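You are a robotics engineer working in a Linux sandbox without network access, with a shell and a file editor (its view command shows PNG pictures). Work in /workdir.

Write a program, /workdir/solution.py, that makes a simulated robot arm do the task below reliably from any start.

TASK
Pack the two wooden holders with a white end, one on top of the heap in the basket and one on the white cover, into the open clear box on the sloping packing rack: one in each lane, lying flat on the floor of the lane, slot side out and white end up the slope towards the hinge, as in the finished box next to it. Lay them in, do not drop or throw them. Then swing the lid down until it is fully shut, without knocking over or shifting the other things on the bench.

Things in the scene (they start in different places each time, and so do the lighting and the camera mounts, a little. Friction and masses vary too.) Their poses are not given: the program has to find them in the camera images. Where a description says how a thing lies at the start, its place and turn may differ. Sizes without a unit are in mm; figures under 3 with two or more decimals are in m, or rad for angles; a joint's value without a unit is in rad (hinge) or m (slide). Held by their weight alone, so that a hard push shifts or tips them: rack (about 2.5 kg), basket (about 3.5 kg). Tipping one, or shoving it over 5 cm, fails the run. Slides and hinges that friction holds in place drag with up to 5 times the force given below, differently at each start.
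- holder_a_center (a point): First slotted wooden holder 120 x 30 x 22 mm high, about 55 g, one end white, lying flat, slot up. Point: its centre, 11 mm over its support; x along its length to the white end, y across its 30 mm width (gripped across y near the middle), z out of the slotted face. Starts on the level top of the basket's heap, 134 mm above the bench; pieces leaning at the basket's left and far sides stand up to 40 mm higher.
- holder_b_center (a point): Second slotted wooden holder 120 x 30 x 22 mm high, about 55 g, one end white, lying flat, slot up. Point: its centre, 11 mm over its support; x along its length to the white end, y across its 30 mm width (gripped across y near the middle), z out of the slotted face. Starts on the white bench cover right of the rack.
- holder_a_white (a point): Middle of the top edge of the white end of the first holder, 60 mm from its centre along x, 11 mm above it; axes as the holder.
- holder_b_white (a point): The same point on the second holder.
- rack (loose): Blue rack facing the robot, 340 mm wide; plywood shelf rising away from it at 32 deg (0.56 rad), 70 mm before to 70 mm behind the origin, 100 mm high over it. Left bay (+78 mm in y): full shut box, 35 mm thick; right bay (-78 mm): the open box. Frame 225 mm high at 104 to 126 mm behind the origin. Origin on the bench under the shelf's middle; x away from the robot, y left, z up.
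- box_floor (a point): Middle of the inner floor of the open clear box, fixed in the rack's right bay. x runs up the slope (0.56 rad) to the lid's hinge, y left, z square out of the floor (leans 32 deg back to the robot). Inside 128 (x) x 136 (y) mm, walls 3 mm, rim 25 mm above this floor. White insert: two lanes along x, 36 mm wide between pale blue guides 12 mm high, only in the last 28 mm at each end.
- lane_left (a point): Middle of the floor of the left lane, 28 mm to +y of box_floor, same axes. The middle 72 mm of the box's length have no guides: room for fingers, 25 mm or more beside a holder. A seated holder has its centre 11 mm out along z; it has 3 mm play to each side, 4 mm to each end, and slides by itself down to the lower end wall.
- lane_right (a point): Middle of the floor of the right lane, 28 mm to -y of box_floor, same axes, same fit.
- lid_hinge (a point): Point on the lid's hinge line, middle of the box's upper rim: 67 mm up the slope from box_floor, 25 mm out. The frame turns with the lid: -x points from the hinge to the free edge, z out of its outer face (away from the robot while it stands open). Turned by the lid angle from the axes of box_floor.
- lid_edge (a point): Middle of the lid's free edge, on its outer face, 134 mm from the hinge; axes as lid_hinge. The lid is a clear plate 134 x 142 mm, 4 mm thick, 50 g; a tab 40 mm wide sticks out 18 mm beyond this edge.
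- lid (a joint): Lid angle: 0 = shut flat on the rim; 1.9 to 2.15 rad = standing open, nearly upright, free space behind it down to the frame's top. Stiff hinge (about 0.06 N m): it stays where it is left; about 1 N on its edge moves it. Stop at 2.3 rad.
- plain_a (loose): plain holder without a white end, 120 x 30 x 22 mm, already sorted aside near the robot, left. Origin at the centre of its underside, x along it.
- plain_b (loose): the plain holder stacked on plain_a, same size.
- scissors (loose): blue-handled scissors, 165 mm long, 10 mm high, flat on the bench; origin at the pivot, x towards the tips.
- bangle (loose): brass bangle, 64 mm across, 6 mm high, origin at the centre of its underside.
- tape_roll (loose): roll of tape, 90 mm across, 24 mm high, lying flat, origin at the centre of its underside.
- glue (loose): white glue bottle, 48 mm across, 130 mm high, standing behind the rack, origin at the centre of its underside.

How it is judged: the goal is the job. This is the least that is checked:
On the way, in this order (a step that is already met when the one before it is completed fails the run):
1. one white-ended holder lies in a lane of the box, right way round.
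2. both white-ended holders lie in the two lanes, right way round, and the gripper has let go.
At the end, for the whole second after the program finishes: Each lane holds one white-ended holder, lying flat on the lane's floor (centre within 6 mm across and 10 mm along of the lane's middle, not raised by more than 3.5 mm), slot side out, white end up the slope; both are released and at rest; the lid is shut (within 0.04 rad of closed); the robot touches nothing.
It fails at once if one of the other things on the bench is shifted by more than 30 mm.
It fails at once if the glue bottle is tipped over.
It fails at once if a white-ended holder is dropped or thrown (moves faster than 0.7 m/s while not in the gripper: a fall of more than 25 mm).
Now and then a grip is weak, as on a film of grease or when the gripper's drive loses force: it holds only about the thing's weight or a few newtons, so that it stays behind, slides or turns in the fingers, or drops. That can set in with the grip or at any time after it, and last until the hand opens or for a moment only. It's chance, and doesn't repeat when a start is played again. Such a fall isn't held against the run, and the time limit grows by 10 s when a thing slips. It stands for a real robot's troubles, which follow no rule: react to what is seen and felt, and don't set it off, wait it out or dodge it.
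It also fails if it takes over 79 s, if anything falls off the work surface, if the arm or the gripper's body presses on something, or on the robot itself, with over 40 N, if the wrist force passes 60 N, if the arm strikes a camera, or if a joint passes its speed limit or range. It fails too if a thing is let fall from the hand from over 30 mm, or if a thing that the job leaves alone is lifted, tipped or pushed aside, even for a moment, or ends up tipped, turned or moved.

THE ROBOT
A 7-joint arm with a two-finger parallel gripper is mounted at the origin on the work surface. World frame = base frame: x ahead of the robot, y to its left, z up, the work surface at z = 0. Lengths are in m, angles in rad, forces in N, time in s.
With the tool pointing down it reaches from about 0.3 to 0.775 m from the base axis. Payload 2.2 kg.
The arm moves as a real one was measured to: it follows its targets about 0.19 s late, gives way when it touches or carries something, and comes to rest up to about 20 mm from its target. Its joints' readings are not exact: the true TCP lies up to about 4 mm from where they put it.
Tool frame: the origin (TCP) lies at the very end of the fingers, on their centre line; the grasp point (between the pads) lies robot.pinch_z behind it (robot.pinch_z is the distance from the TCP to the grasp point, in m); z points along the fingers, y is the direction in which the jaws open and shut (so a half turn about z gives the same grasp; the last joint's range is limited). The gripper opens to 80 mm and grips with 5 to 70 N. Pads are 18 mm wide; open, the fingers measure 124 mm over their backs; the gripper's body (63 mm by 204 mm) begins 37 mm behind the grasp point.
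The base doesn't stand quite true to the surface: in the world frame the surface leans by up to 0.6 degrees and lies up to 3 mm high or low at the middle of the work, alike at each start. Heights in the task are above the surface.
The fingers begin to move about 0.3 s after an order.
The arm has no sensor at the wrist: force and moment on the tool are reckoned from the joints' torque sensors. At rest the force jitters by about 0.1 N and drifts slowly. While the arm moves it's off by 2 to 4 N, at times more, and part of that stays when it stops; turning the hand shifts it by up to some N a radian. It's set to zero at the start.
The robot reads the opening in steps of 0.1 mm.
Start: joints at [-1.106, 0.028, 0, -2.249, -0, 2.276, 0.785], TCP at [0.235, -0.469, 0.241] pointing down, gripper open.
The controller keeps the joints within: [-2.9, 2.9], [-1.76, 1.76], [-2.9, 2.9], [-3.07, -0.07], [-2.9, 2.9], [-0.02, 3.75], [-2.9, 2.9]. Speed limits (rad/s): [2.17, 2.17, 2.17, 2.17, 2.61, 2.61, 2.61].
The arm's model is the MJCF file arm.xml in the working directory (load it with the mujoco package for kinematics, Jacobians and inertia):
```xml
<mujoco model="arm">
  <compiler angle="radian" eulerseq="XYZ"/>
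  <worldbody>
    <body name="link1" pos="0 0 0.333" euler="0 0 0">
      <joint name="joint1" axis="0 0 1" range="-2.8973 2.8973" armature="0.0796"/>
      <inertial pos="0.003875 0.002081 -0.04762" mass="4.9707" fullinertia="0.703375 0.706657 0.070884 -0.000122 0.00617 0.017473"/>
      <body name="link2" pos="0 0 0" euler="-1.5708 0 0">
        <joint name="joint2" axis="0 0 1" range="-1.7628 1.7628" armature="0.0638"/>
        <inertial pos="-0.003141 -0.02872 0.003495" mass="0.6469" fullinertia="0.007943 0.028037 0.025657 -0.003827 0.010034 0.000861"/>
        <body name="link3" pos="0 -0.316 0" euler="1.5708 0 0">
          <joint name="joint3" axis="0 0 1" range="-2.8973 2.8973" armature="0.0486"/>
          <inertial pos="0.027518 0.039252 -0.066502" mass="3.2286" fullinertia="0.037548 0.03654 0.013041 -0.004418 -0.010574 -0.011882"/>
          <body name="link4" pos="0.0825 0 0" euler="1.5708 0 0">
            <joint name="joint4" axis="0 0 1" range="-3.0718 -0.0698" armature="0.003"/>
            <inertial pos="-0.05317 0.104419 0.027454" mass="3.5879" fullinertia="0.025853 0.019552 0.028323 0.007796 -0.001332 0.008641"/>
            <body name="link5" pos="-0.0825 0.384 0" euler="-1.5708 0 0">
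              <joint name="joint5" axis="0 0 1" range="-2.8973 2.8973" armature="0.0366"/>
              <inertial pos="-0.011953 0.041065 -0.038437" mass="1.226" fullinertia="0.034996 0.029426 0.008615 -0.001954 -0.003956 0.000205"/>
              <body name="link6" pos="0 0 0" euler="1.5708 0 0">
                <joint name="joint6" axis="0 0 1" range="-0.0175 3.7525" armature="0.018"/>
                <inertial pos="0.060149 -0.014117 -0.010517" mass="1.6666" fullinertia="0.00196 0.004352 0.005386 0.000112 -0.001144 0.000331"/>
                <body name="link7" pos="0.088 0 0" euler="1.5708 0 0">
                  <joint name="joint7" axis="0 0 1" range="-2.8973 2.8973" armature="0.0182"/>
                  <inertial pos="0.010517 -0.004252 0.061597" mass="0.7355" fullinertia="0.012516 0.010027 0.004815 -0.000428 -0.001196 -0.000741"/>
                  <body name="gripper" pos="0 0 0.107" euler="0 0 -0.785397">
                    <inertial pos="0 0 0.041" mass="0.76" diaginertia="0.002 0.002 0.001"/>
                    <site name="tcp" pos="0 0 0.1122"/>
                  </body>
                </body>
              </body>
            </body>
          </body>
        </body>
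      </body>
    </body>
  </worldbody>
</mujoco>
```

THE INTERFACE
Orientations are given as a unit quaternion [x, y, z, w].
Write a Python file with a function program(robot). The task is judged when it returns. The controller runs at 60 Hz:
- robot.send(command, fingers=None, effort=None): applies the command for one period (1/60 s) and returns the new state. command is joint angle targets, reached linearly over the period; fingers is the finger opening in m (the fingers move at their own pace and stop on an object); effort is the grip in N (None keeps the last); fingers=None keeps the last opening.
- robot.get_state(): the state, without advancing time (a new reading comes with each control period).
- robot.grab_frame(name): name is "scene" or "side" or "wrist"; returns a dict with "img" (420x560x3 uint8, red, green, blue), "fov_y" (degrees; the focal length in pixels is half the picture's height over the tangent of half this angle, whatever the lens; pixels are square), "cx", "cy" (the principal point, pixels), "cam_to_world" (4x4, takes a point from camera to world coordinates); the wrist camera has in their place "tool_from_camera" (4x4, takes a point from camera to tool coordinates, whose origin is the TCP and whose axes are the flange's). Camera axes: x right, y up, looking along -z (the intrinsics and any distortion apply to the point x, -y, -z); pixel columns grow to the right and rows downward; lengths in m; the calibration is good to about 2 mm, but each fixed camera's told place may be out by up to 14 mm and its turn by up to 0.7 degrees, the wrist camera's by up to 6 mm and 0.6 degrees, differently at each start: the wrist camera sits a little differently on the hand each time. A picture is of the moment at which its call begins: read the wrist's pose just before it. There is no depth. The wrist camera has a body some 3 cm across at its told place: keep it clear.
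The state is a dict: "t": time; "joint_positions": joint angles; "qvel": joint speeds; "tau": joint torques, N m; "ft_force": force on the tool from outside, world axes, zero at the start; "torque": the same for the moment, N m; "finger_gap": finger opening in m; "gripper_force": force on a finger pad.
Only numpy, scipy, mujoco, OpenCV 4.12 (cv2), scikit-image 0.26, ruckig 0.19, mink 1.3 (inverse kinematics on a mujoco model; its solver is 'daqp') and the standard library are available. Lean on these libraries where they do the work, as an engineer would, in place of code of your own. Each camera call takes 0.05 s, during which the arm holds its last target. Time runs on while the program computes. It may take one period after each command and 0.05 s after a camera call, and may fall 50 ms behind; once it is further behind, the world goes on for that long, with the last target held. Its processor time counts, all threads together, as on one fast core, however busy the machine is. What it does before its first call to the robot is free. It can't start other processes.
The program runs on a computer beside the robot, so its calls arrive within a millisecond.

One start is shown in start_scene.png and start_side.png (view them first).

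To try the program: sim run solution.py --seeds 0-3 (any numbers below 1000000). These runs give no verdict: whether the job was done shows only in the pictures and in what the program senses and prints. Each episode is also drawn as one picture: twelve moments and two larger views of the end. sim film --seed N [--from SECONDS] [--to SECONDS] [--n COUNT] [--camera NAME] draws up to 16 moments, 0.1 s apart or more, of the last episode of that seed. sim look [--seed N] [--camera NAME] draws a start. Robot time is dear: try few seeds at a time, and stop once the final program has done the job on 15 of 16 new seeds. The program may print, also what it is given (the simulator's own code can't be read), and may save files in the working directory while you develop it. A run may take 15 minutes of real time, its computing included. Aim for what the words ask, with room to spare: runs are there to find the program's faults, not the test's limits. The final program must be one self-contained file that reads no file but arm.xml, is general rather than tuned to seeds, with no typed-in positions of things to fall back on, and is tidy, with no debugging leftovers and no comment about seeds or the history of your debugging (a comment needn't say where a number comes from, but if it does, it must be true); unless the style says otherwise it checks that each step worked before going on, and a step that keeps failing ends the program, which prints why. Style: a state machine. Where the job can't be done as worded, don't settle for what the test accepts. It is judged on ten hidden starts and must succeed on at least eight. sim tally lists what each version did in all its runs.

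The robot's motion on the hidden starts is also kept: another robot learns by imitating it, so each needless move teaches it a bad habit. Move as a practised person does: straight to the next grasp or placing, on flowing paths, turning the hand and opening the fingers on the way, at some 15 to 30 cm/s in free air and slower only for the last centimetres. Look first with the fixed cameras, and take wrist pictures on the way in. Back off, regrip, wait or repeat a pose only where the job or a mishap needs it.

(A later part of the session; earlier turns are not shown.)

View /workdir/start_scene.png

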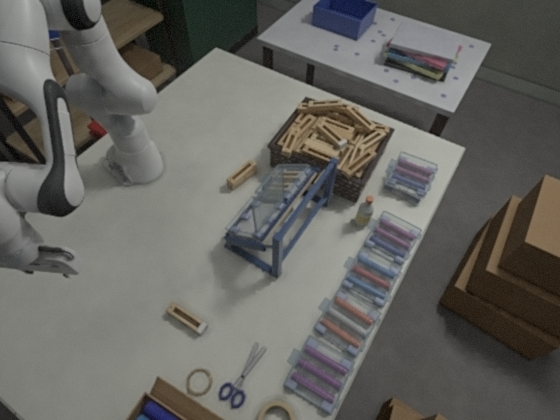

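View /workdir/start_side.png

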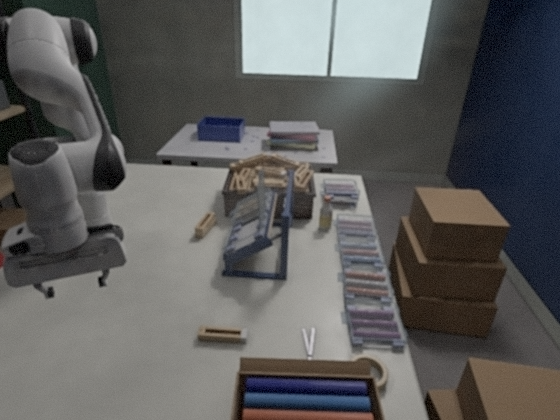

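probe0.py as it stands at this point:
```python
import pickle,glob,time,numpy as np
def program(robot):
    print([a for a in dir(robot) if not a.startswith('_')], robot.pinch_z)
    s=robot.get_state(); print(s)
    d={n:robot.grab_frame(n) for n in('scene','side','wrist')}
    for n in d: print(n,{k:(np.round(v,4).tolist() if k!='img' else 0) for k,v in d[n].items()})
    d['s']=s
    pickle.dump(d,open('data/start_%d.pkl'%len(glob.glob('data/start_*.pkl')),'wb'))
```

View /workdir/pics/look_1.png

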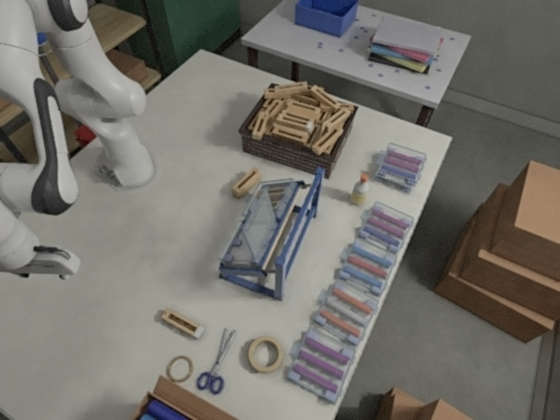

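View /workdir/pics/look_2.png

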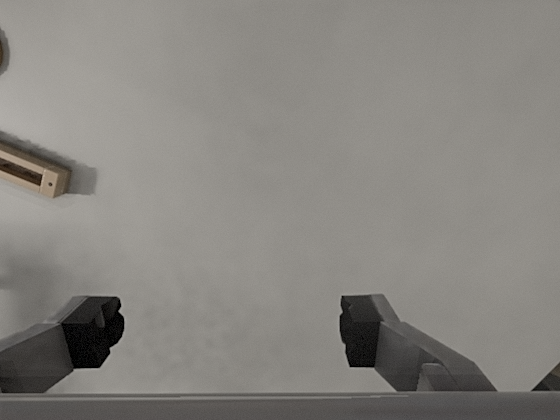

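```bash
cd /workdir; rm data/*; cat > probe0.py <<'E'
import pickle,numpy as np
def program(robot):
    s=robot.get_state()
    d={n:robot.grab_frame(n) for n in('scene','side','wrist')}
    d['s']=s
    tag='%05d'%(int(d['scene']['cam_to_world'][0][3]*1e7)%100000)
    print('TAG',tag, np.round(d['scene']['cam_to_world'][:3,3],3),np.round(d['side']['cam_to_world'][:3,3],3),np.round(d['wrist']['tool_from_camera'][:3,3],4),d['wrist']['fov_y'],d['wrist']['cx'])
    pickle.dump(d,open('data/start_%s.pkl'%tag,'wb'))
E
sim run probe0.py --seeds 0-11 > log0.txt; grep -E "seed|TAG" log0.txt; ls pics
python - <<'E'
import re,os,pickle,cv2,numpy as np
t=open('log0.txt').read()
ims=[]
for s,tag in re.findall(r'seed (\d+):.*?TAG (\d+)',t,re.S):
    os.rename(f'data/start_{tag}.pkl',f'data/s{s}.pkl')
for s in range(12):
    ims.append(pickle.load(open(f'data/s{s}.pkl','rb'))['scene']['img'][40:400,110:450,::-1])
m=np.vstack([np.hstack(ims[i*4:i*4+4]) for i in range(3)])
cv2.imwrite('pics/m.png',cv2.resize(m,None,fx=1.3,fy=1.3,interpolation=cv2.INTER_CUBIC))
E
```

View /workdir/pics/m.png

```text
seed 0: ran (1.45 s)
    TAG 60961 [ 0.886 -0.528  1.084] [ 0.657 -1.026  0.735] [ 0.0643  0.0148 -0.0931] 71.68313072480488 277.9265946123242
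seed 1: ran (1.45 s)
    TAG 20703 [ 0.892 -0.547  1.037] [ 0.656 -1.013  0.751] [ 0.0643  0.0148 -0.0931] 71.68313072480488 277.9265946123242
seed 2: ran (1.45 s)
    TAG 27061 [ 0.903 -0.516  1.061] [ 0.655 -1.004  0.774] [ 0.0643  0.0148 -0.0931] 71.68313072480488 277.9265946123242
seed 3: ran (1.45 s)
    TAG 45440 [ 0.905 -0.529  1.063] [ 0.636 -0.995  0.74 ] [ 0.0643  0.0148 -0.0931] 71.68313072480488 277.9265946123242
seed 4: ran (1.45 s)
    TAG 13003 [ 0.901 -0.507  1.07 ] [ 0.672 -1.043  0.765] [ 0.0643  0.0148 -0.0931] 71.68313072480488 277.9265946123242
seed 5: ran (1.45 s)
    TAG 61390 [ 0.896 -0.536  1.066] [ 0.635 -1.017  0.761] [ 0.0643  0.0148 -0.0931] 71.68313072480488 277.9265946123242
seed 6: ran (1.45 s)
    TAG 95893 [ 0.89  -0.528  1.075] [ 0.654 -1.018  0.755] [ 0.0643  0.0148 -0.0931] 71.68313072480488 277.9265946123242
seed 7: ran (1.45 s)
    TAG 79365 [ 0.878 -0.539  1.04 ] [ 0.636 -1.026  0.761] [ 0.0643  0.0148 -0.0931] 71.68313072480488 277.9265946123242
seed 8: ran (1.45 s)
    TAG 37333 [ 0.924 -0.524  1.039] [ 0.669 -1.029  0.78 ] [ 0.0643  0.0148 -0.0931] 71.68313072480488 277.9265946123242
seed 9: ran (1.45 s)
    TAG 85581 [ 0.889 -0.517  1.053] [ 0.668 -1.007  0.755] [ 0.0643  0.0148 -0.0931] 71.68313072480488 277.9265946123242
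seed 10: ran (1.45 s)
    TAG 90369 [ 0.889 -0.516  1.066] [ 0.673 -1.001  0.78 ] [ 0.0643  0.0148 -0.0931] 71.68313072480488 277.9265946123242
seed 11: ran (1.45 s)
    TAG 92468 [ 0.879 -0.51   1.063] [ 0.666 -1.03   0.787] [ 0.0643  0.0148 -0.0931] 71.68313072480488 277.9265946123242
look_1.png
look_2.png
z1.png
z2.png
```

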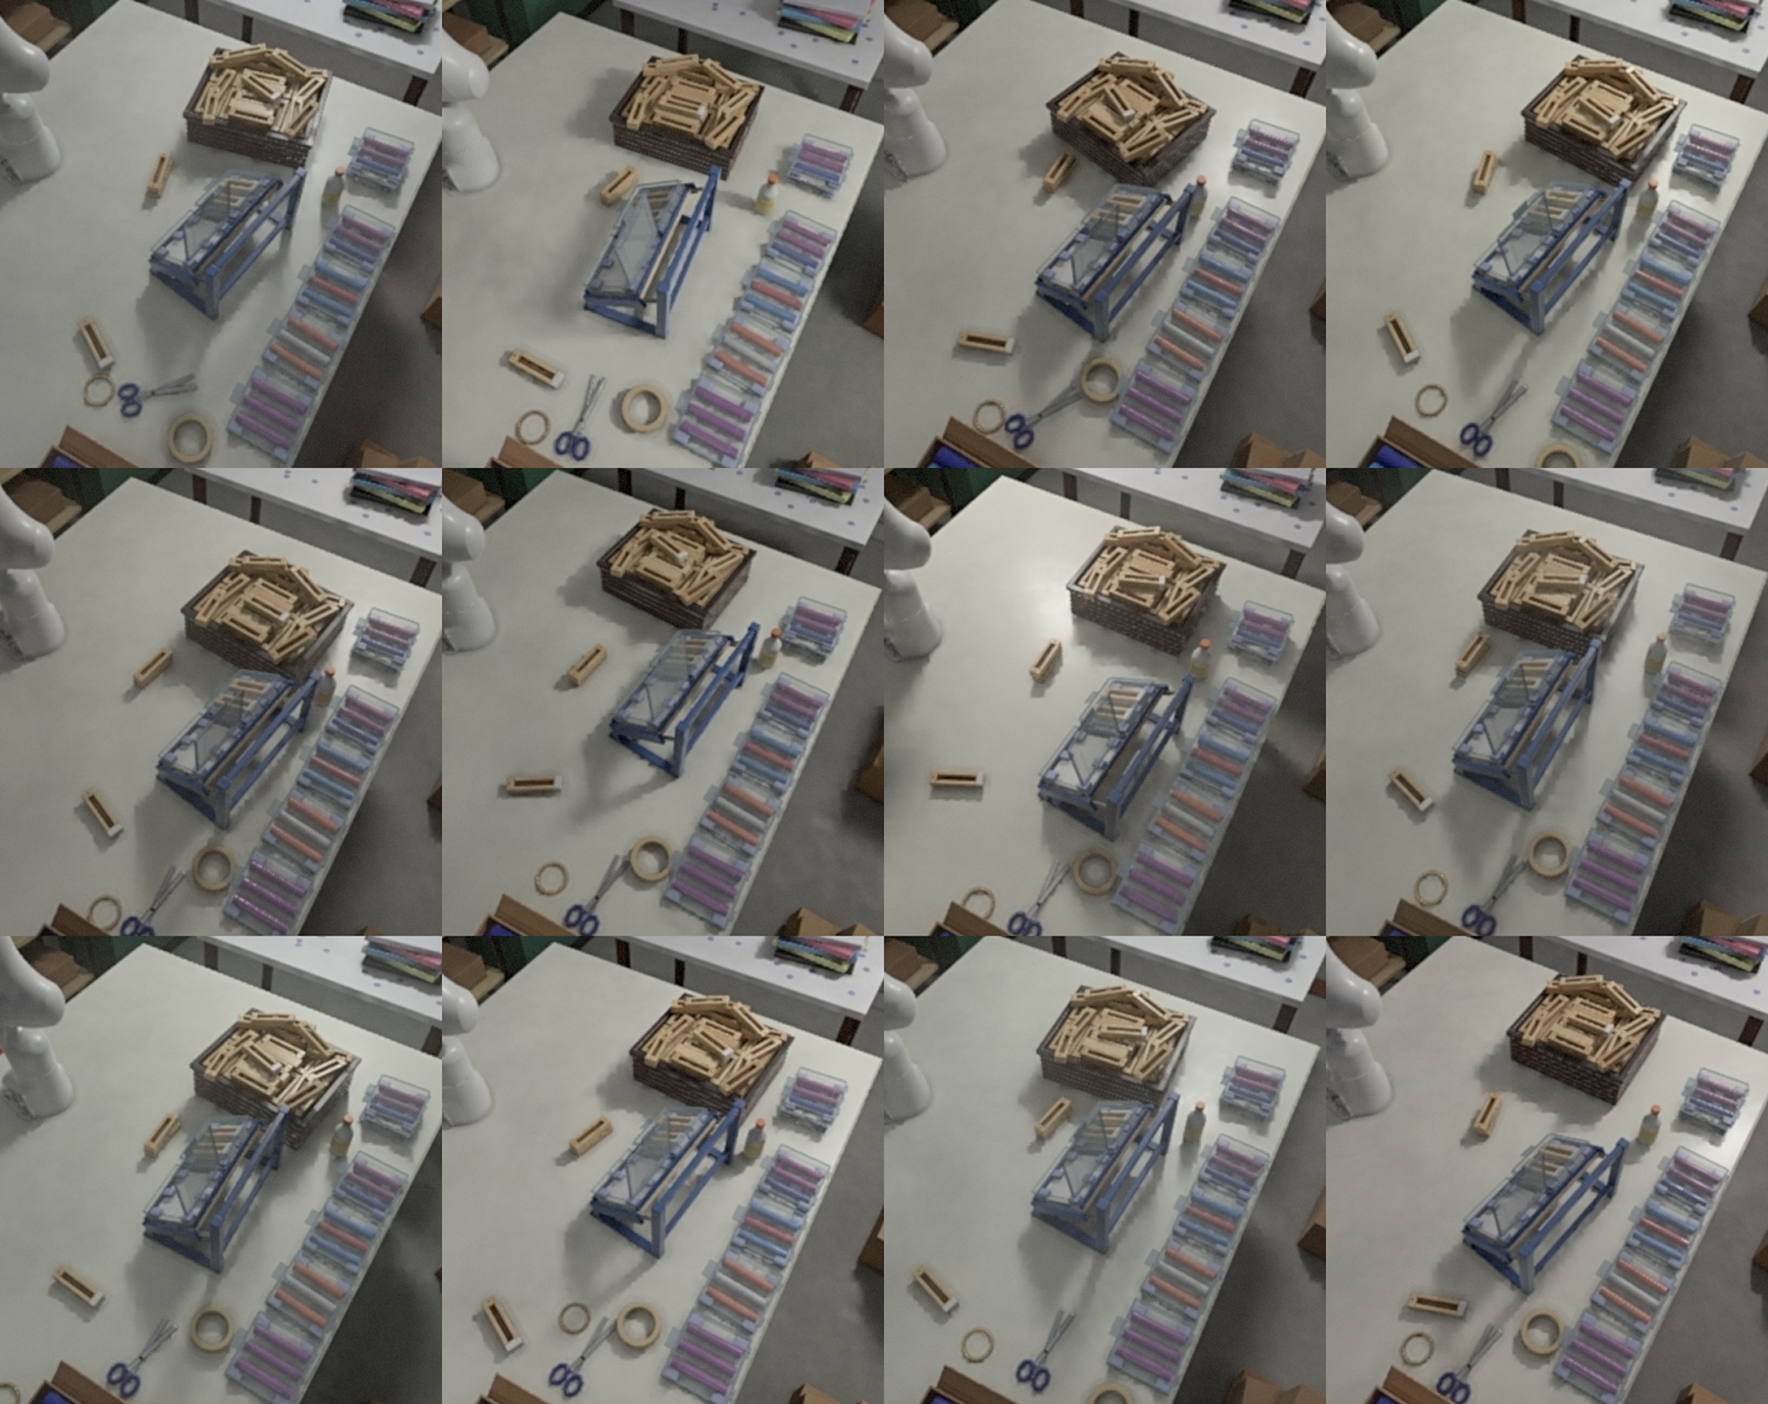

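```bash
cd /workdir; cat > dev.py <<'E'
import pickle,cv2,numpy as np
def load(n): return pickle.load(open(f'data/{n}.pkl','rb'))
def proj(fr,T,P):
    f=210/np.tan(np.radians(fr['fov_y'])/2)
    p=(np.asarray(P)-T[:3,3])@T[:3,:3]
    return np.stack([fr['cx']+f*p[...,0]/-p[...,2],fr['cy']-f*p[...,1]/-p[...,2]],-1)
def rect(fr,T,z,x0,x1,y0,y1,res):
    xs=np.arange(x1,x0,-res);ys=np.arange(y1,y0,-res)
    X,Y=np.meshgrid(xs,ys,indexing='ij')
    uv=proj(fr,T,np.stack([X,Y,X*0+z],-1)).astype('f4')
    im=cv2.remap(fr['img'],uv[...,0],uv[...,1],cv2.INTER_CUBIC)[...,::-1].copy()
    for x in np.arange(np.ceil(x0*10),x1*10)/10:
        r=int((x1-x)/res);cv2.line(im,(0,r),(im.shape[1],r),(0,255,0),1);cv2.putText(im,'%.1f'%x,(0,r),0,.5,(0,0,255))
    for y in np.arange(np.ceil(y0*10),y1*10)/10:
        r=int((y1-y)/res);cv2.line(im,(r,0),(r,im.shape[0]),(0,255,0),1);cv2.putText(im,'%.1f'%y,(r,15),0,.5,(0,0,255))
    return im
E
python - <<'E'
from dev import *
d=load('s1');fr=d['scene']
cv2.imwrite('pics/m.png',np.vstack([rect(fr,fr['cam_to_world'],z,.25,.85,-.55,.55,.001) for z in(0.02,.156)]))
E
```

View /workdir/pics/m.png

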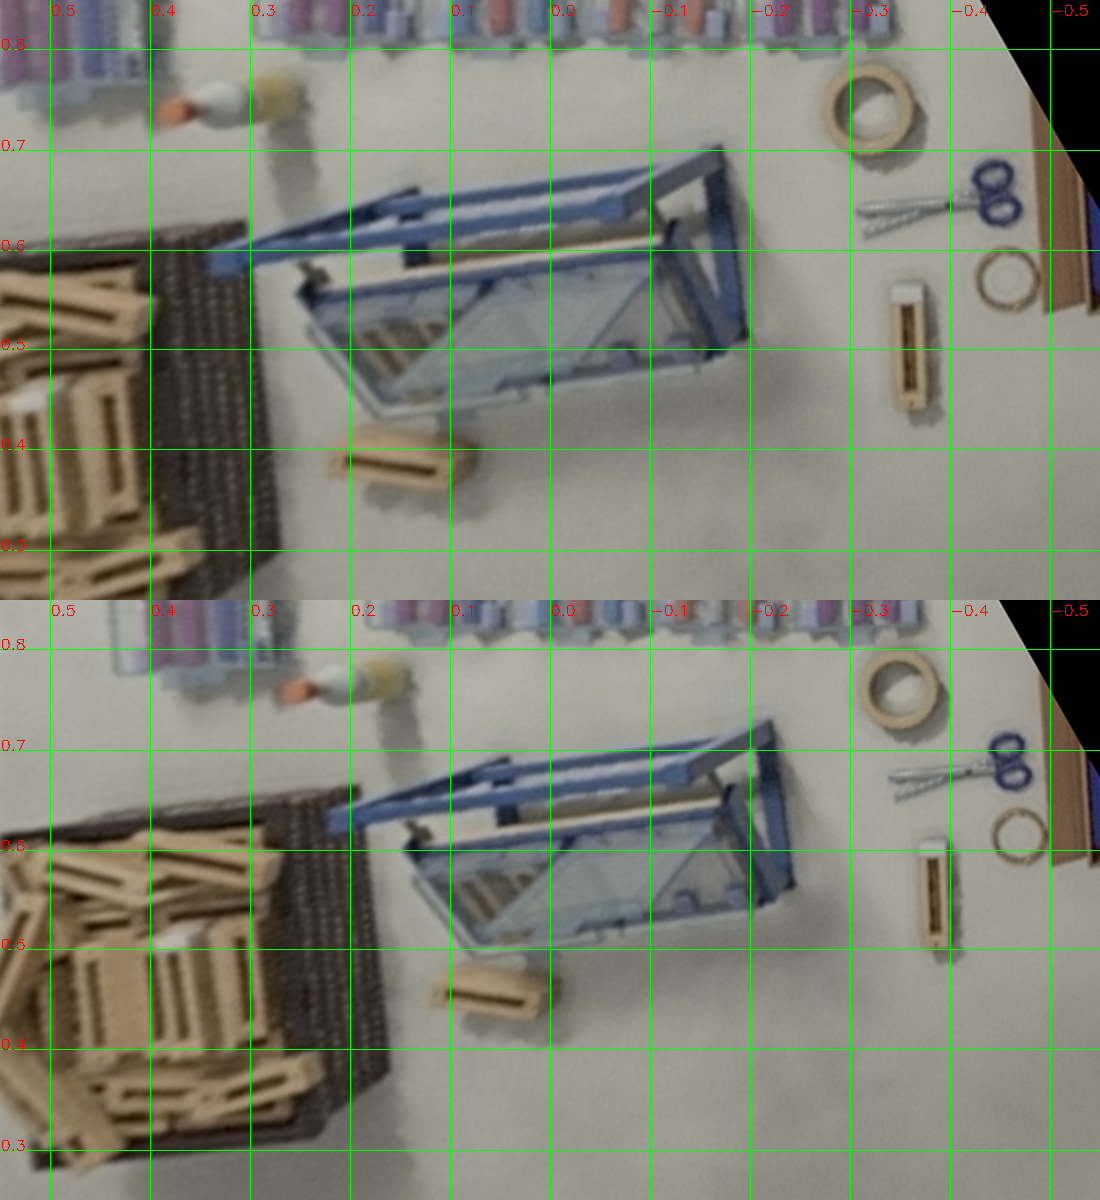

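```bash
cd /workdir; cat > plib.py <<'E'
import pickle,numpy as np,mujoco,time
from scipy.spatial.transform import Rotation as Rot, Slerp
M=mujoco.MjModel.from_xml_path('arm.xml');D=mujoco.MjData(M)
def fk(q):
    D.qpos[:]=q;mujoco.mj_kinematics(M,D);T=np.eye(4);T[:3,:3]=D.site_xmat[0].reshape(3,3);T[:3,3]=D.site_xpos[0];return T
def jac(q):
    fk(q);mujoco.mj_comPos(M,D);J=np.zeros((6,7));mujoco.mj_jacSite(M,D,J[:3],J[3:],0);return J
def ik(T,q):
    q=q.copy()
    for i in range(6):
        C=fk(q);e=np.r_[T[:3,3]-C[:3,3],Rot.from_matrix(T[:3,:3]@C[:3,:3].T).as_rotvec()]
        J=jac(q);Ji=np.linalg.pinv(J);n=np.zeros(7);n[2]=-q[2]*.02
        q+=Ji@e+(n-Ji@J@n)
    return q
def pose(p,yaw,tilt=0):
    T=np.eye(4);T[:3,:3]=Rot.from_euler('ZY',[yaw,-tilt]).as_matrix()@np.diag([1,-1,-1]);T[:3,3]=p;return T
E
cat plib.py > probe1.py; cat >> probe1.py <<'E'
def program(robot):
    s=robot.get_state();q=s['joint_positions'].copy();log=[];frames=[]
    def send(c,f=None):
        s=robot.send(c,f);log.append((c.copy(),s));return s
    def move(T,dur,f=None,hold=.8):
        nonlocal q
        A=fk(q);sl=Slerp([0,1],Rot.from_matrix([A[:3,:3],T[:3,:3]]));n=int(dur*60)
        for i in range(1,n+1):
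            u=i/n;u=u**3*(10-15*u+6*u*u);X=np.eye(4);X[:3,:3]=sl(u).as_matrix();X[:3,3]=A[:3,3]+(T[:3,3]-A[:3,3])*u
            q=ik(X,q);send(q,f)
        for i in range(int(hold*60)): s=send(q,f)
        print(np.round((fk(s['joint_positions'])-T)[:3,3]*1e3,1),np.round((s['joint_positions']-q)*1e3,1),np.round(s['ft_force'],1))
        snap()
    def snap():
        s=robot.get_state();frames.append(dict(s=s,**{n:robot.grab_frame(n) for n in('wrist','scene','side')}))
    snap()
    move(pose([.49,-.358,.16],0),1.6)
    move(pose([.5,-.358,.07],0),1,.05)
    move(pose([.45,-.3,.25],0,.2),1.2,.03)
    y=.14;R=Rot.from_euler('ZY',[y,-.56]).as_matrix();b=np.array([.565,-.103,.105])
    move(pose(b+R@[-.03,0,.2],y,.56),1.5,.0)
    move(pose(b+R@[-.03,-.028,.12],y,.56),1,.08)
    move(pose(b+R@[-.03,.028,.07],y,.56),1)
    move(pose(b+R@[-.03,.156,.11],y,.56),1.2)
    move(pose([.42,.05,.33],y,.3),1.2)
    move(pose([.45,.36,.30],0.05),1.6)
    move(pose([.46,.372,.22],0.05),1)
    pickle.dump((log,frames),open('data/p1.pkl','wb'))
E
sim run probe1.py --seeds 1; python - <<'E'
from dev import *
log,fr=load('p1')
ims=[f['wrist']['img'][...,::-1] for f in fr[1:]]
ims+= [ims[0]*0]*2
cv2.imwrite('pics/m.png',np.vstack([np.hstack(ims[i*3:i*3+3]) for i in range(4)]))
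E
```

View /workdir/pics/m.png

```text
seed 1: ran (23.25 s)
  peaks (forces smoothed over 0.04 s; joint_speed as a share of its limit): {'wrist_N': 2.49, 'joint_speed': 1.0}
  printed:
    [-4.   3.5 -4.3] [-12.4  -2.6  12.6 -15.4  -0.3   4.6  20.5] [ 0.4  3.9 -0.5]
    [-4.5  2.4 -4.3] [-13.8   1.4  13.   -9.1 -14.4  -1.2  19.2] [ 0.6  5.9 -1.7]
    [ 3.8 -4.9 -6.6] [-12.2  26.4  12.7  13.3 -23.5  15.3  30.9] [-0.8  4.5  0.5]
    [ 3.7 -1.8 -7.3] [-16.7  34.1   9.6  20.1 -24.4 -14.5  28.7] [-0.9  3.7  1.7]
    [-4.5  1.9 -5.3] [ 15.9   0.9 -21.6 -10.5 -27.7 -15.1  31.3] [0.8 4.4 1.6]
    [-4.1  2.2 -4.1] [-11.8  -2.3   7.8 -14.4 -28.1 -17.9  33. ] [-1.1  3.9  3.4]
    [ 5.4 -1.1 -9.2] [-18.1  37.4   7.3  23.1   1.3  -9.6 -26.5] [-0.4  4.8  0.6]
    [ 1.5 -1.3 -7.1] [-16.5  10.1  12.2 -14.6  24.6  32.8 -37.5] [-0.5  4.7  1.4]
    [ 0.6 -2.4 -7.4] [-15.2  -2.1  11.6 -25.4  -1.9  34.9 -23.1] [ 1.8  2.2 -0.4]
    [ 0.3 -2.8 -6.4] [-14.9  13.7  11.5   6.   -4.5 -10.7 -22.7] [2.3 2.8 0.3]
seed 1 drawn, picture: /workdir/pics/film_14_1.png
1 run
```

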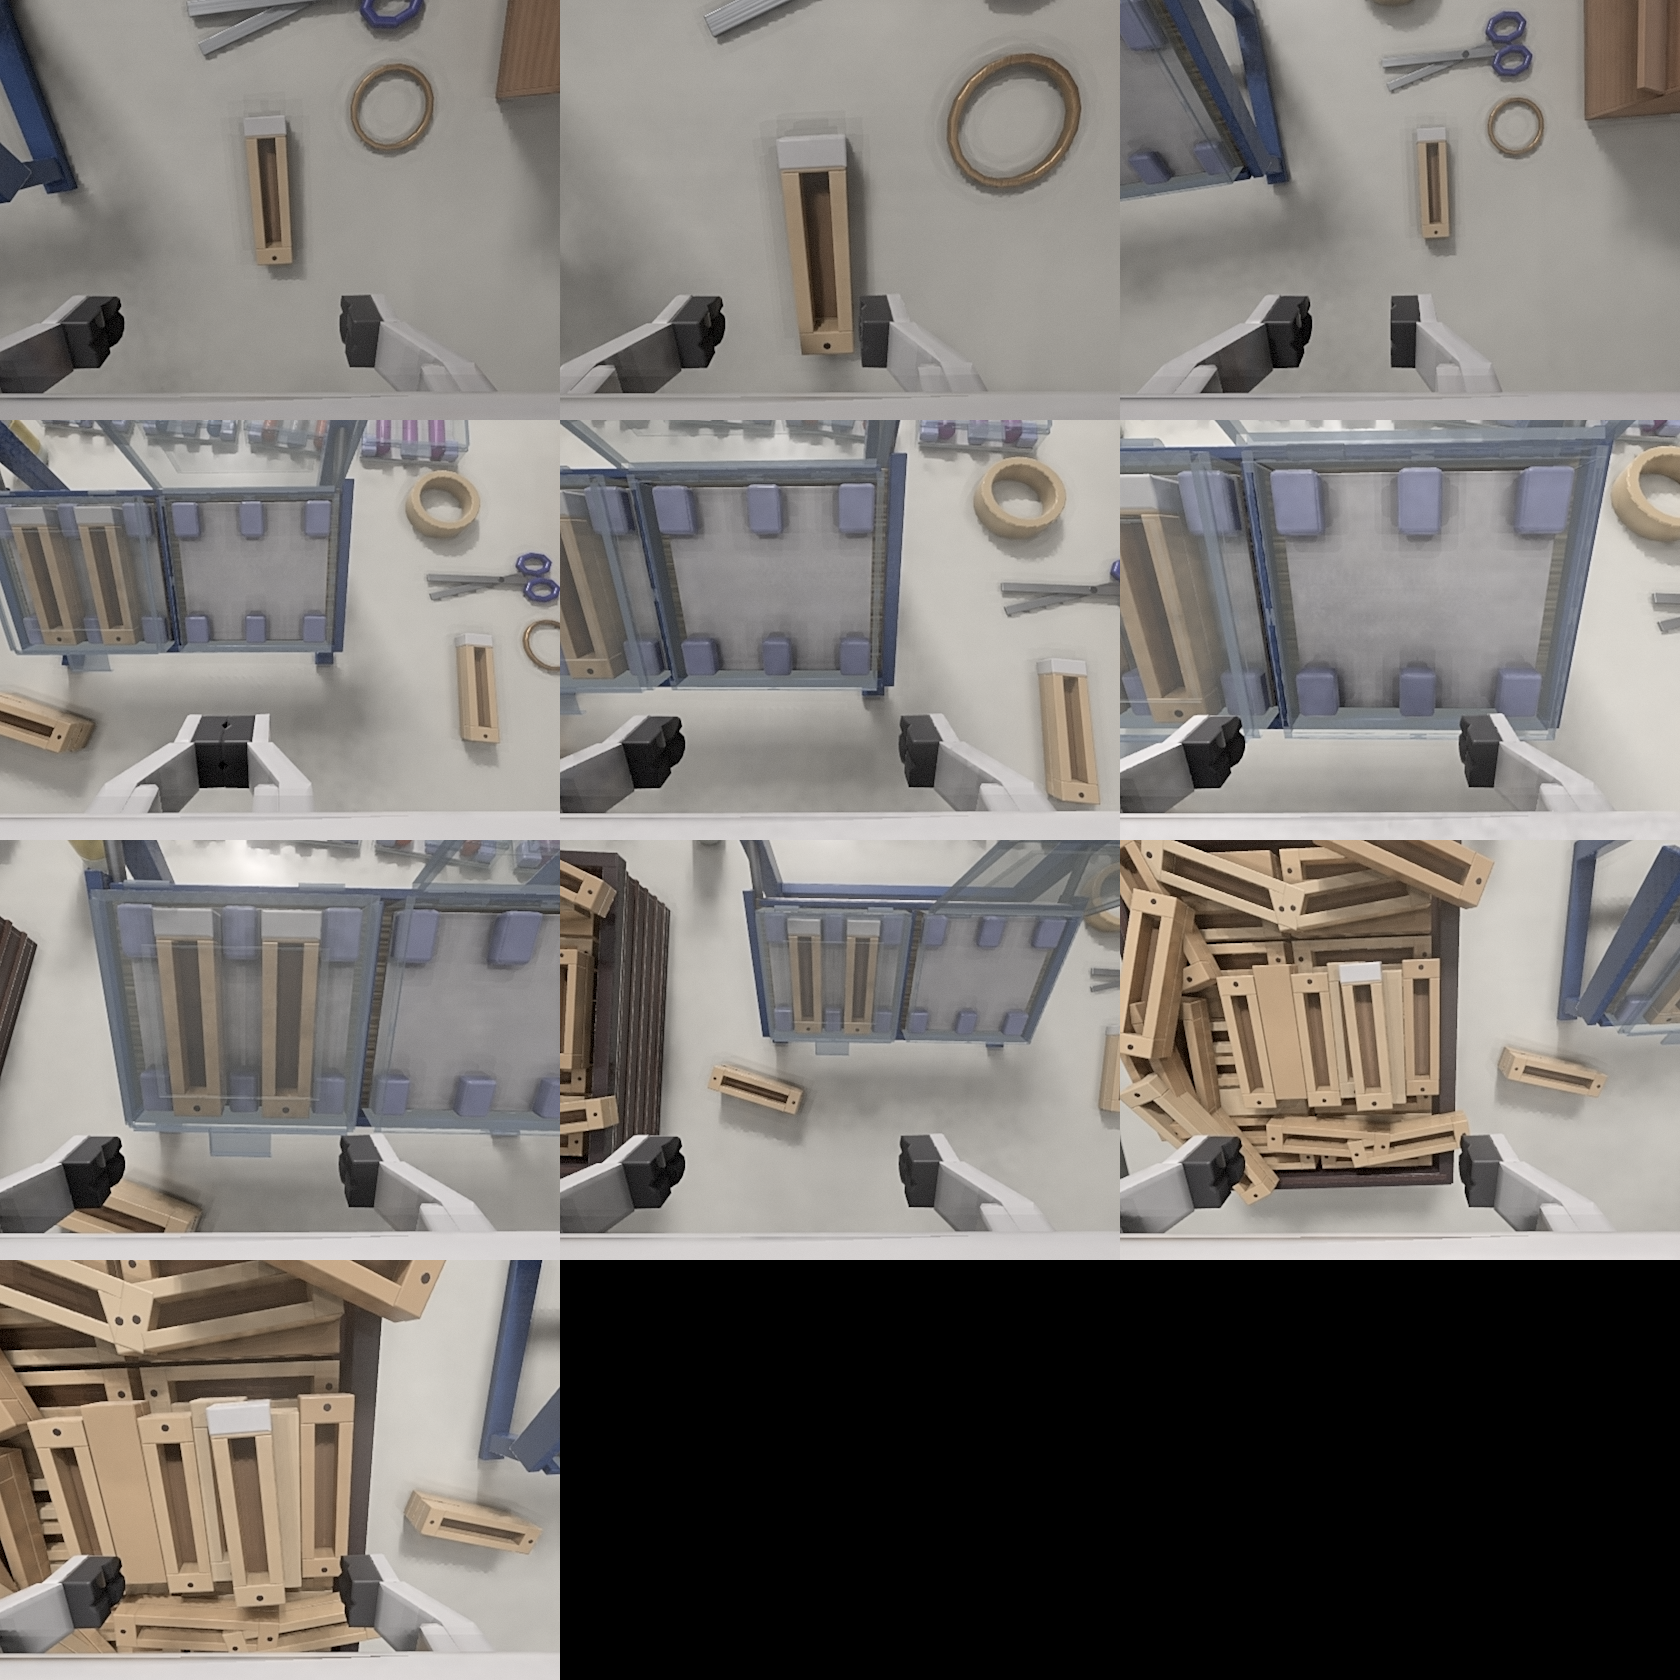

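```bash
cd /workdir; python -c "import matplotlib; print(matplotlib.__version__)"; cat >> dev.py <<'E'
def plot(rows,name='pics/p.png',W=1600,H=170):
    cols=[(200,0,0),(0,0,220),(0,150,0),(0,0,0),(200,0,200),(0,180,200),(120,120,120)]
    out=[]
    for title,t,ys in rows:
        im=np.full((H,W,3),255,'u1');lo=min(np.nanmin(y) for y in ys);hi=max(np.nanmax(y) for y in ys)+1e-9
        X=(t-t[0])/(t[-1]-t[0])*(W-1)
        for k in range(int(np.ceil(t[0])),int(t[-1])+1):
            x=int((k-t[0])/(t[-1]-t[0])*(W-1));cv2.line(im,(x,0),(x,H),(225,225,225));cv2.putText(im,str(k),(x,H-3),0,.35,(0,0,0))
        y0=int((hi-0)/(hi-lo)*(H-10)+5)
        if 0<=y0<H: cv2.line(im,(0,y0),(W,y0),(190,190,190))
        for y,c in zip(ys,cols): cv2.polylines(im,[np.c_[X,(hi-y)/(hi-lo)*(H-10)+5].astype('i4')],False,c,1,cv2.LINE_AA)
        cv2.putText(im,'%s [%.4g, %.4g]'%(title,lo,hi),(3,14),0,.5,(0,0,0));im[-1]=0;out.append(im)
    cv2.imwrite(name,np.vstack(out))
E
python - <<'E'
from dev import *
log,fr=load('p1')
c=np.array([l[0] for l in log]);g=lambda k:np.array([l[1][k] for l in log]);t=g('t');q=g('joint_positions');v=g('qvel')
print(np.abs(v).max(0),np.abs(np.diff(c,axis=0)*60).max(0))
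vc=np.gradient(c,axis=0)*60
plot([('j%d v,vc,5err'%j,t,[v[:,j],vc[:,j],5*(c-q)[:,j]]) for j in range(7)]+[('F',t,list(g('ft_force').T)),('gap',t,[g('finger_gap')])])
E
```

View /workdir/pics/p.png

View /workdir/pics/film_14_1.png

```text
[1.55906459 0.98892336 1.16874087 0.84466245 2.61535514 1.3686669
 2.41685348] [3.20222829 0.95437066 2.44067302 1.41010631 6.58421829 1.41549906
 6.16774897]
Traceback (most recent call last):
  File "<string>", line 1, in <module>
    import matplotlib; print(matplotlib.__version__)
    ^^^^^^^^^^^^^^^^^
ModuleNotFoundError: No module named 'matplotlib'
```

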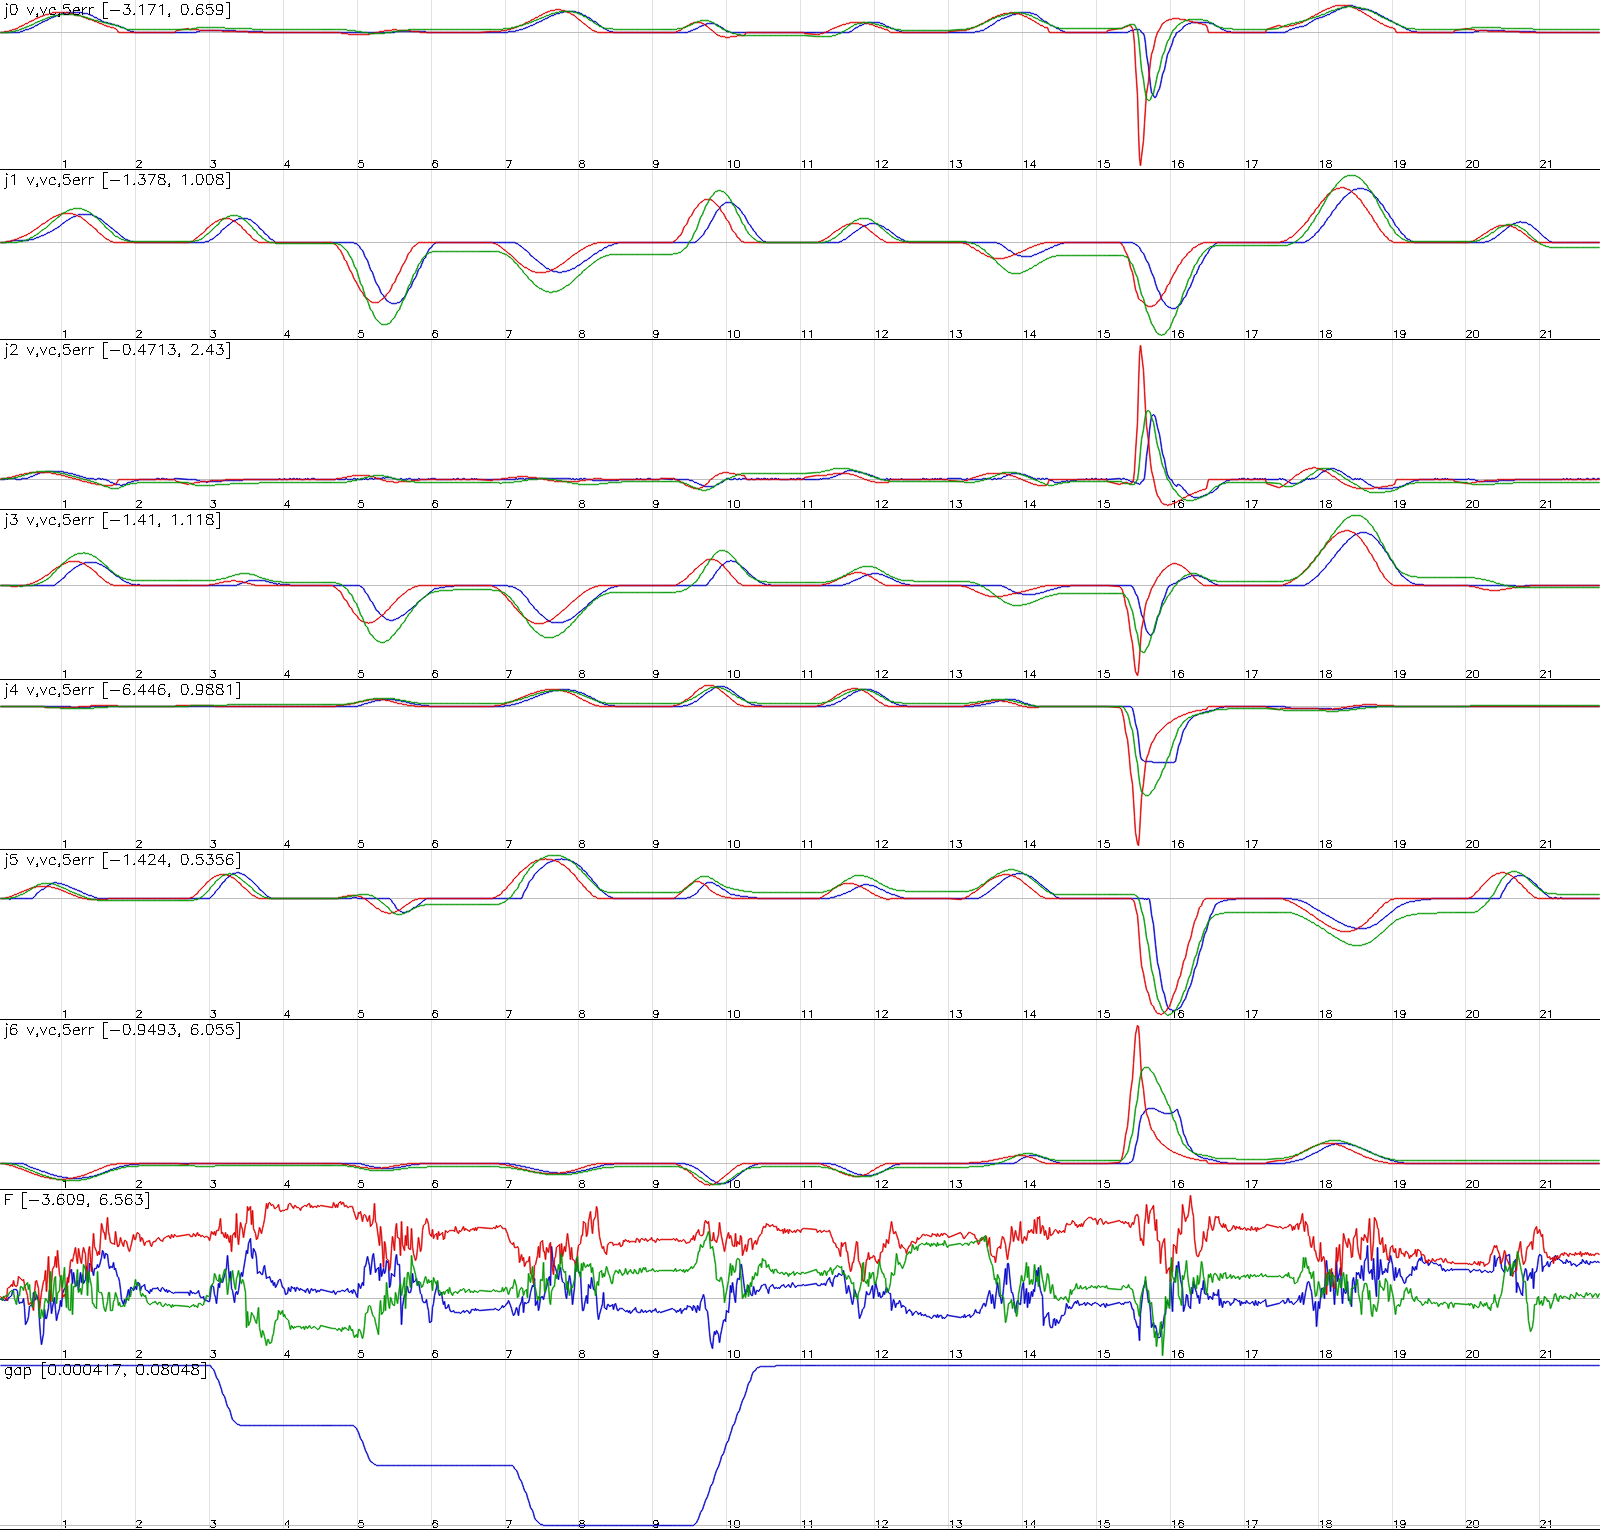

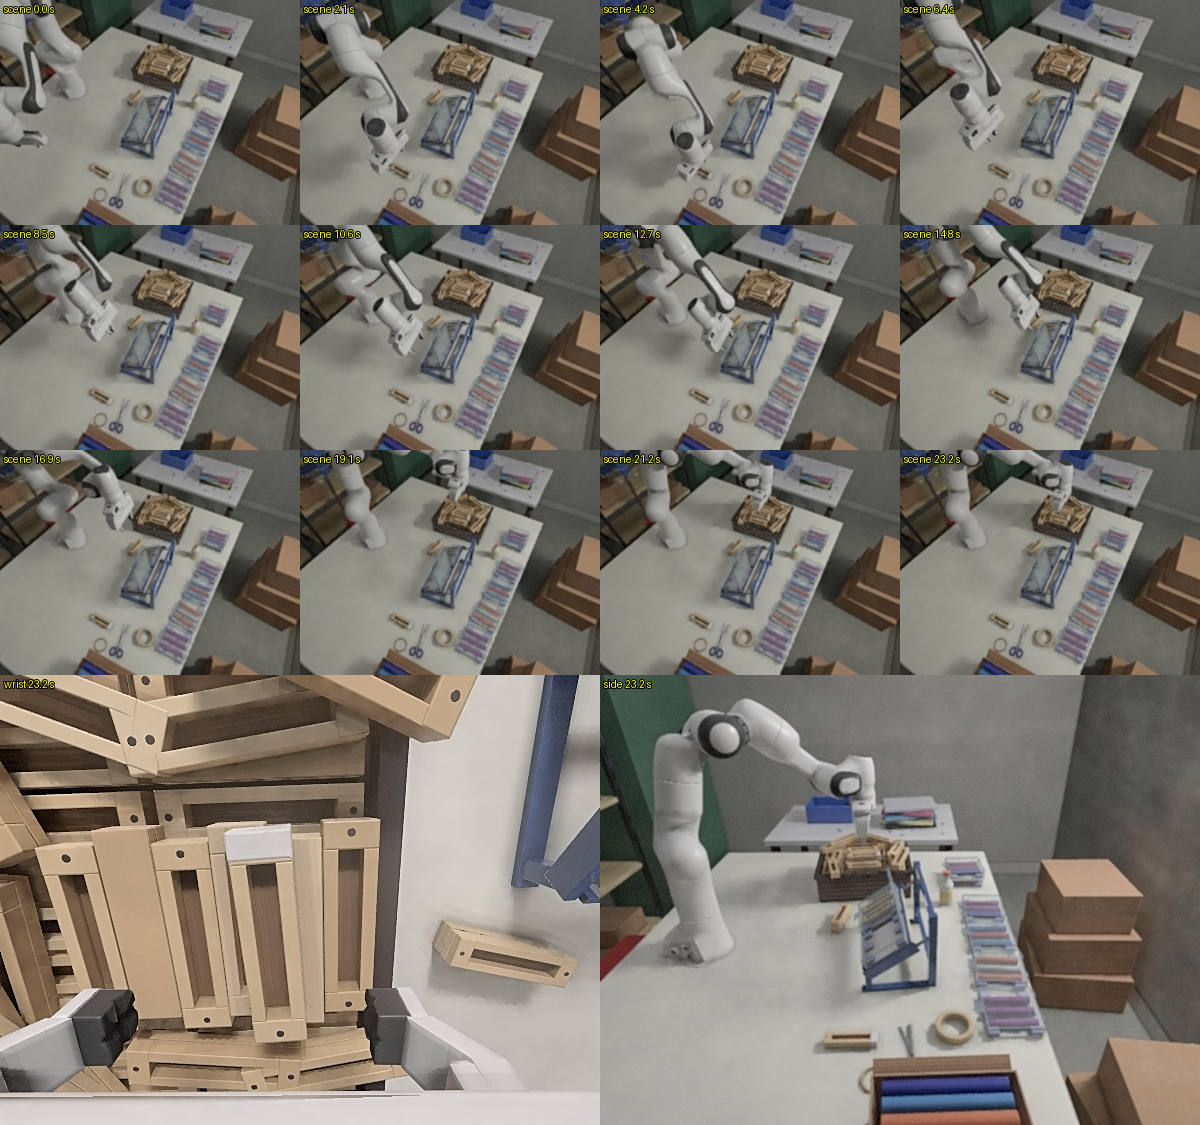

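```bash
cd /workdir; cat > ident.py <<'E'
from dev import *
from plib import *
from scipy.signal import savgol_filter
from scipy.optimize import least_squares
np.set_printoptions(precision=3,suppress=True,linewidth=150)
log,fr=load('p1')
for f in fr: print(f['s']['joint_positions'])
c=np.array([l[0] for l in log]);g=lambda k:np.array([l[1][k] for l in log]);t=g('t');q=g('joint_positions');v=g('qvel');tau=g('tau')
a=savgol_filter(v,7,2,deriv=1,delta=1/60,axis=0)
M.opt.gravity[:]=0
dyn=[];Js=[]
for i in range(len(t)):
    Js.append(jac(q[i]));D.qvel[:]=v[i];D.qacc[:]=a[i];mujoco.mj_inverse(M,D);dyn.append(D.qfrc_inverse.copy())
dyn=np.array(dyn);Js=np.array(Js)
ok=((t<15.2)|(t>16.8))[:,None]&(np.abs(v)>.03)
for dl in(0,.5,1,1.5,2,3,4):
    cd=np.array([np.interp(np.arange(len(t))-dl,np.arange(len(t)),c[:,j]) for j in range(7)]).T
    e=cd-q
    def res(p):
        Kq,Dq,fc,b=p[:28].reshape(4,7);kx,kr,dx,dr=p[28:]
        w=np.einsum('nij,nj->ni',Js,e)*np.repeat([kx,kr],3)-np.einsum('nij,nj->ni',Js,v)*np.repeat([dx,dr],3)
        r=Kq*e-Dq*v+np.einsum('nij,ni->nj',Js,w)-fc*np.sign(v)-b-dyn
        return np.r_[r[ok],(Kq-[40,30,50,25,35,25,10])*3]
    p=least_squares(res,np.r_[40,30,50,25,35,25,10,4,6,5,5,3,2,1,np.ones(7)*.5,np.zeros(7),400,15,37,2],loss='soft_l1',f_scale=.2)
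    print(dl,np.std(p.fun));print(p.x[:28].reshape(4,7),p.x[28:])
print(np.std(np.diff(q[100:150],axis=0),axis=0)*1e3,np.std(v[130:150],axis=0))
E
python ident.py
```

```text
[-1.106  0.034  0.    -2.248  0.     2.276  0.785]
[-0.673  0.371  0.044 -2.013 -0.017  2.375  0.186]
[-0.637  0.565  0.015 -1.974 -0.017  2.528  0.185]
[-0.63   0.017  0.019 -2.306  0.16   2.482  0.071]
[-0.244 -0.32   0.007 -2.758  0.778  2.858 -0.289]
[-0.17  -0.012 -0.038 -2.577  1.251  2.939 -0.75 ]
[-0.062  0.136  0.023 -2.477  1.685  3.032 -1.045]
[ 0.269  0.028  0.036 -2.55   1.828  3.228 -0.92 ]
[ 0.027 -0.544  0.085 -2.692  0.096  2.456  0.673]
[ 0.635  0.1    0.037 -2.016 -0.005  2.127  1.389]
[ 0.664  0.253  0.013 -2.016 -0.005  2.251  1.393]
0 1.453589920100113
[[39.951 29.155 49.973  5.01  17.67  24.864  6.805]
 [ 7.931  6.674  6.33   2.158  2.68   3.468  1.176]
 [ 9.815  0.937  0.732  0.173  0.316  0.731  0.319]
 [-9.106 -1.12   0.182  0.54   0.125 -0.089  0.023]] [146.057   6.379  18.909   1.307]
0.5 1.1786264012340582
[[ 39.96   29.853  49.977   6.168  24.716  24.934   8.796]
 [  7.663   6.717   6.178   2.431   3.616   3.213   1.464]
 [-69.456   0.946   0.75    0.219   0.469   0.756   0.393]
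 [ 70.171  -1.191   0.203   0.583   0.134  -0.071   0.028]] [160.179   7.497  19.888   1.48 ]
1 0.9662664601211445
[[39.967 29.931 49.981  7.543 34.779 24.963  9.871]
 [ 7.398  6.632  6.061  2.748  4.89   2.941  1.578]
 [-4.054  0.942  0.766  0.273  0.692  0.783  0.442]
 [ 4.776 -1.259  0.223  0.634  0.147 -0.05   0.032]] [177.318   8.689  21.151   1.641]
1.5 0.8752522649038684
[[39.973 29.961 49.985  9.193 34.909 24.982  9.93 ]
 [ 7.138  6.53   5.891  3.114  4.637  2.65   1.51 ]
 [ 4.     0.937  0.781  0.334  0.688  0.809  0.463]
 [-3.274 -1.325  0.242  0.682  0.144 -0.028  0.035]] [195.131   9.817  22.22    1.778]
2 0.7548378767219049
[[  39.978   29.979   49.989   11.42    34.943   24.997    9.955]
 [   6.885    6.435    5.721    3.581    4.37     2.351    1.437]
 [-125.365    0.934    0.795    0.413    0.682    0.837    0.482]
 [ 126.092   -1.399    0.26     0.73     0.138   -0.005    0.038]] [215.291  11.011  23.375   1.906]
3 0.4001151043974595
[[ 39.987  30.005  49.996  18.312  34.974  25.022   9.98 ]
 [  6.373   6.24    5.338   4.873   3.812   1.734   1.286]
 [-37.08    0.931   0.815   0.647   0.671   0.888   0.52 ]
 [ 37.802  -1.566   0.287   0.819   0.125   0.047   0.042]] [261.235  13.366  25.567   2.091]
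4 0.1835002036290197
[[  39.992   30.035   50.002   24.919   34.992   25.038    9.993]
 [   5.83     6.043    4.921    5.85     3.24     1.107    1.142]
 [-191.819    0.926    0.813    0.909    0.666    0.923    0.54 ]
 [ 192.534   -1.75     0.299    0.916    0.109    0.112    0.042]] [315.781  14.866  27.59    2.057]
[0.435 0.268 0.462 0.318 0.012 0.009 0.504] [0.001 0.001 0.002 0.001 0.001 0.001 0.001]
```

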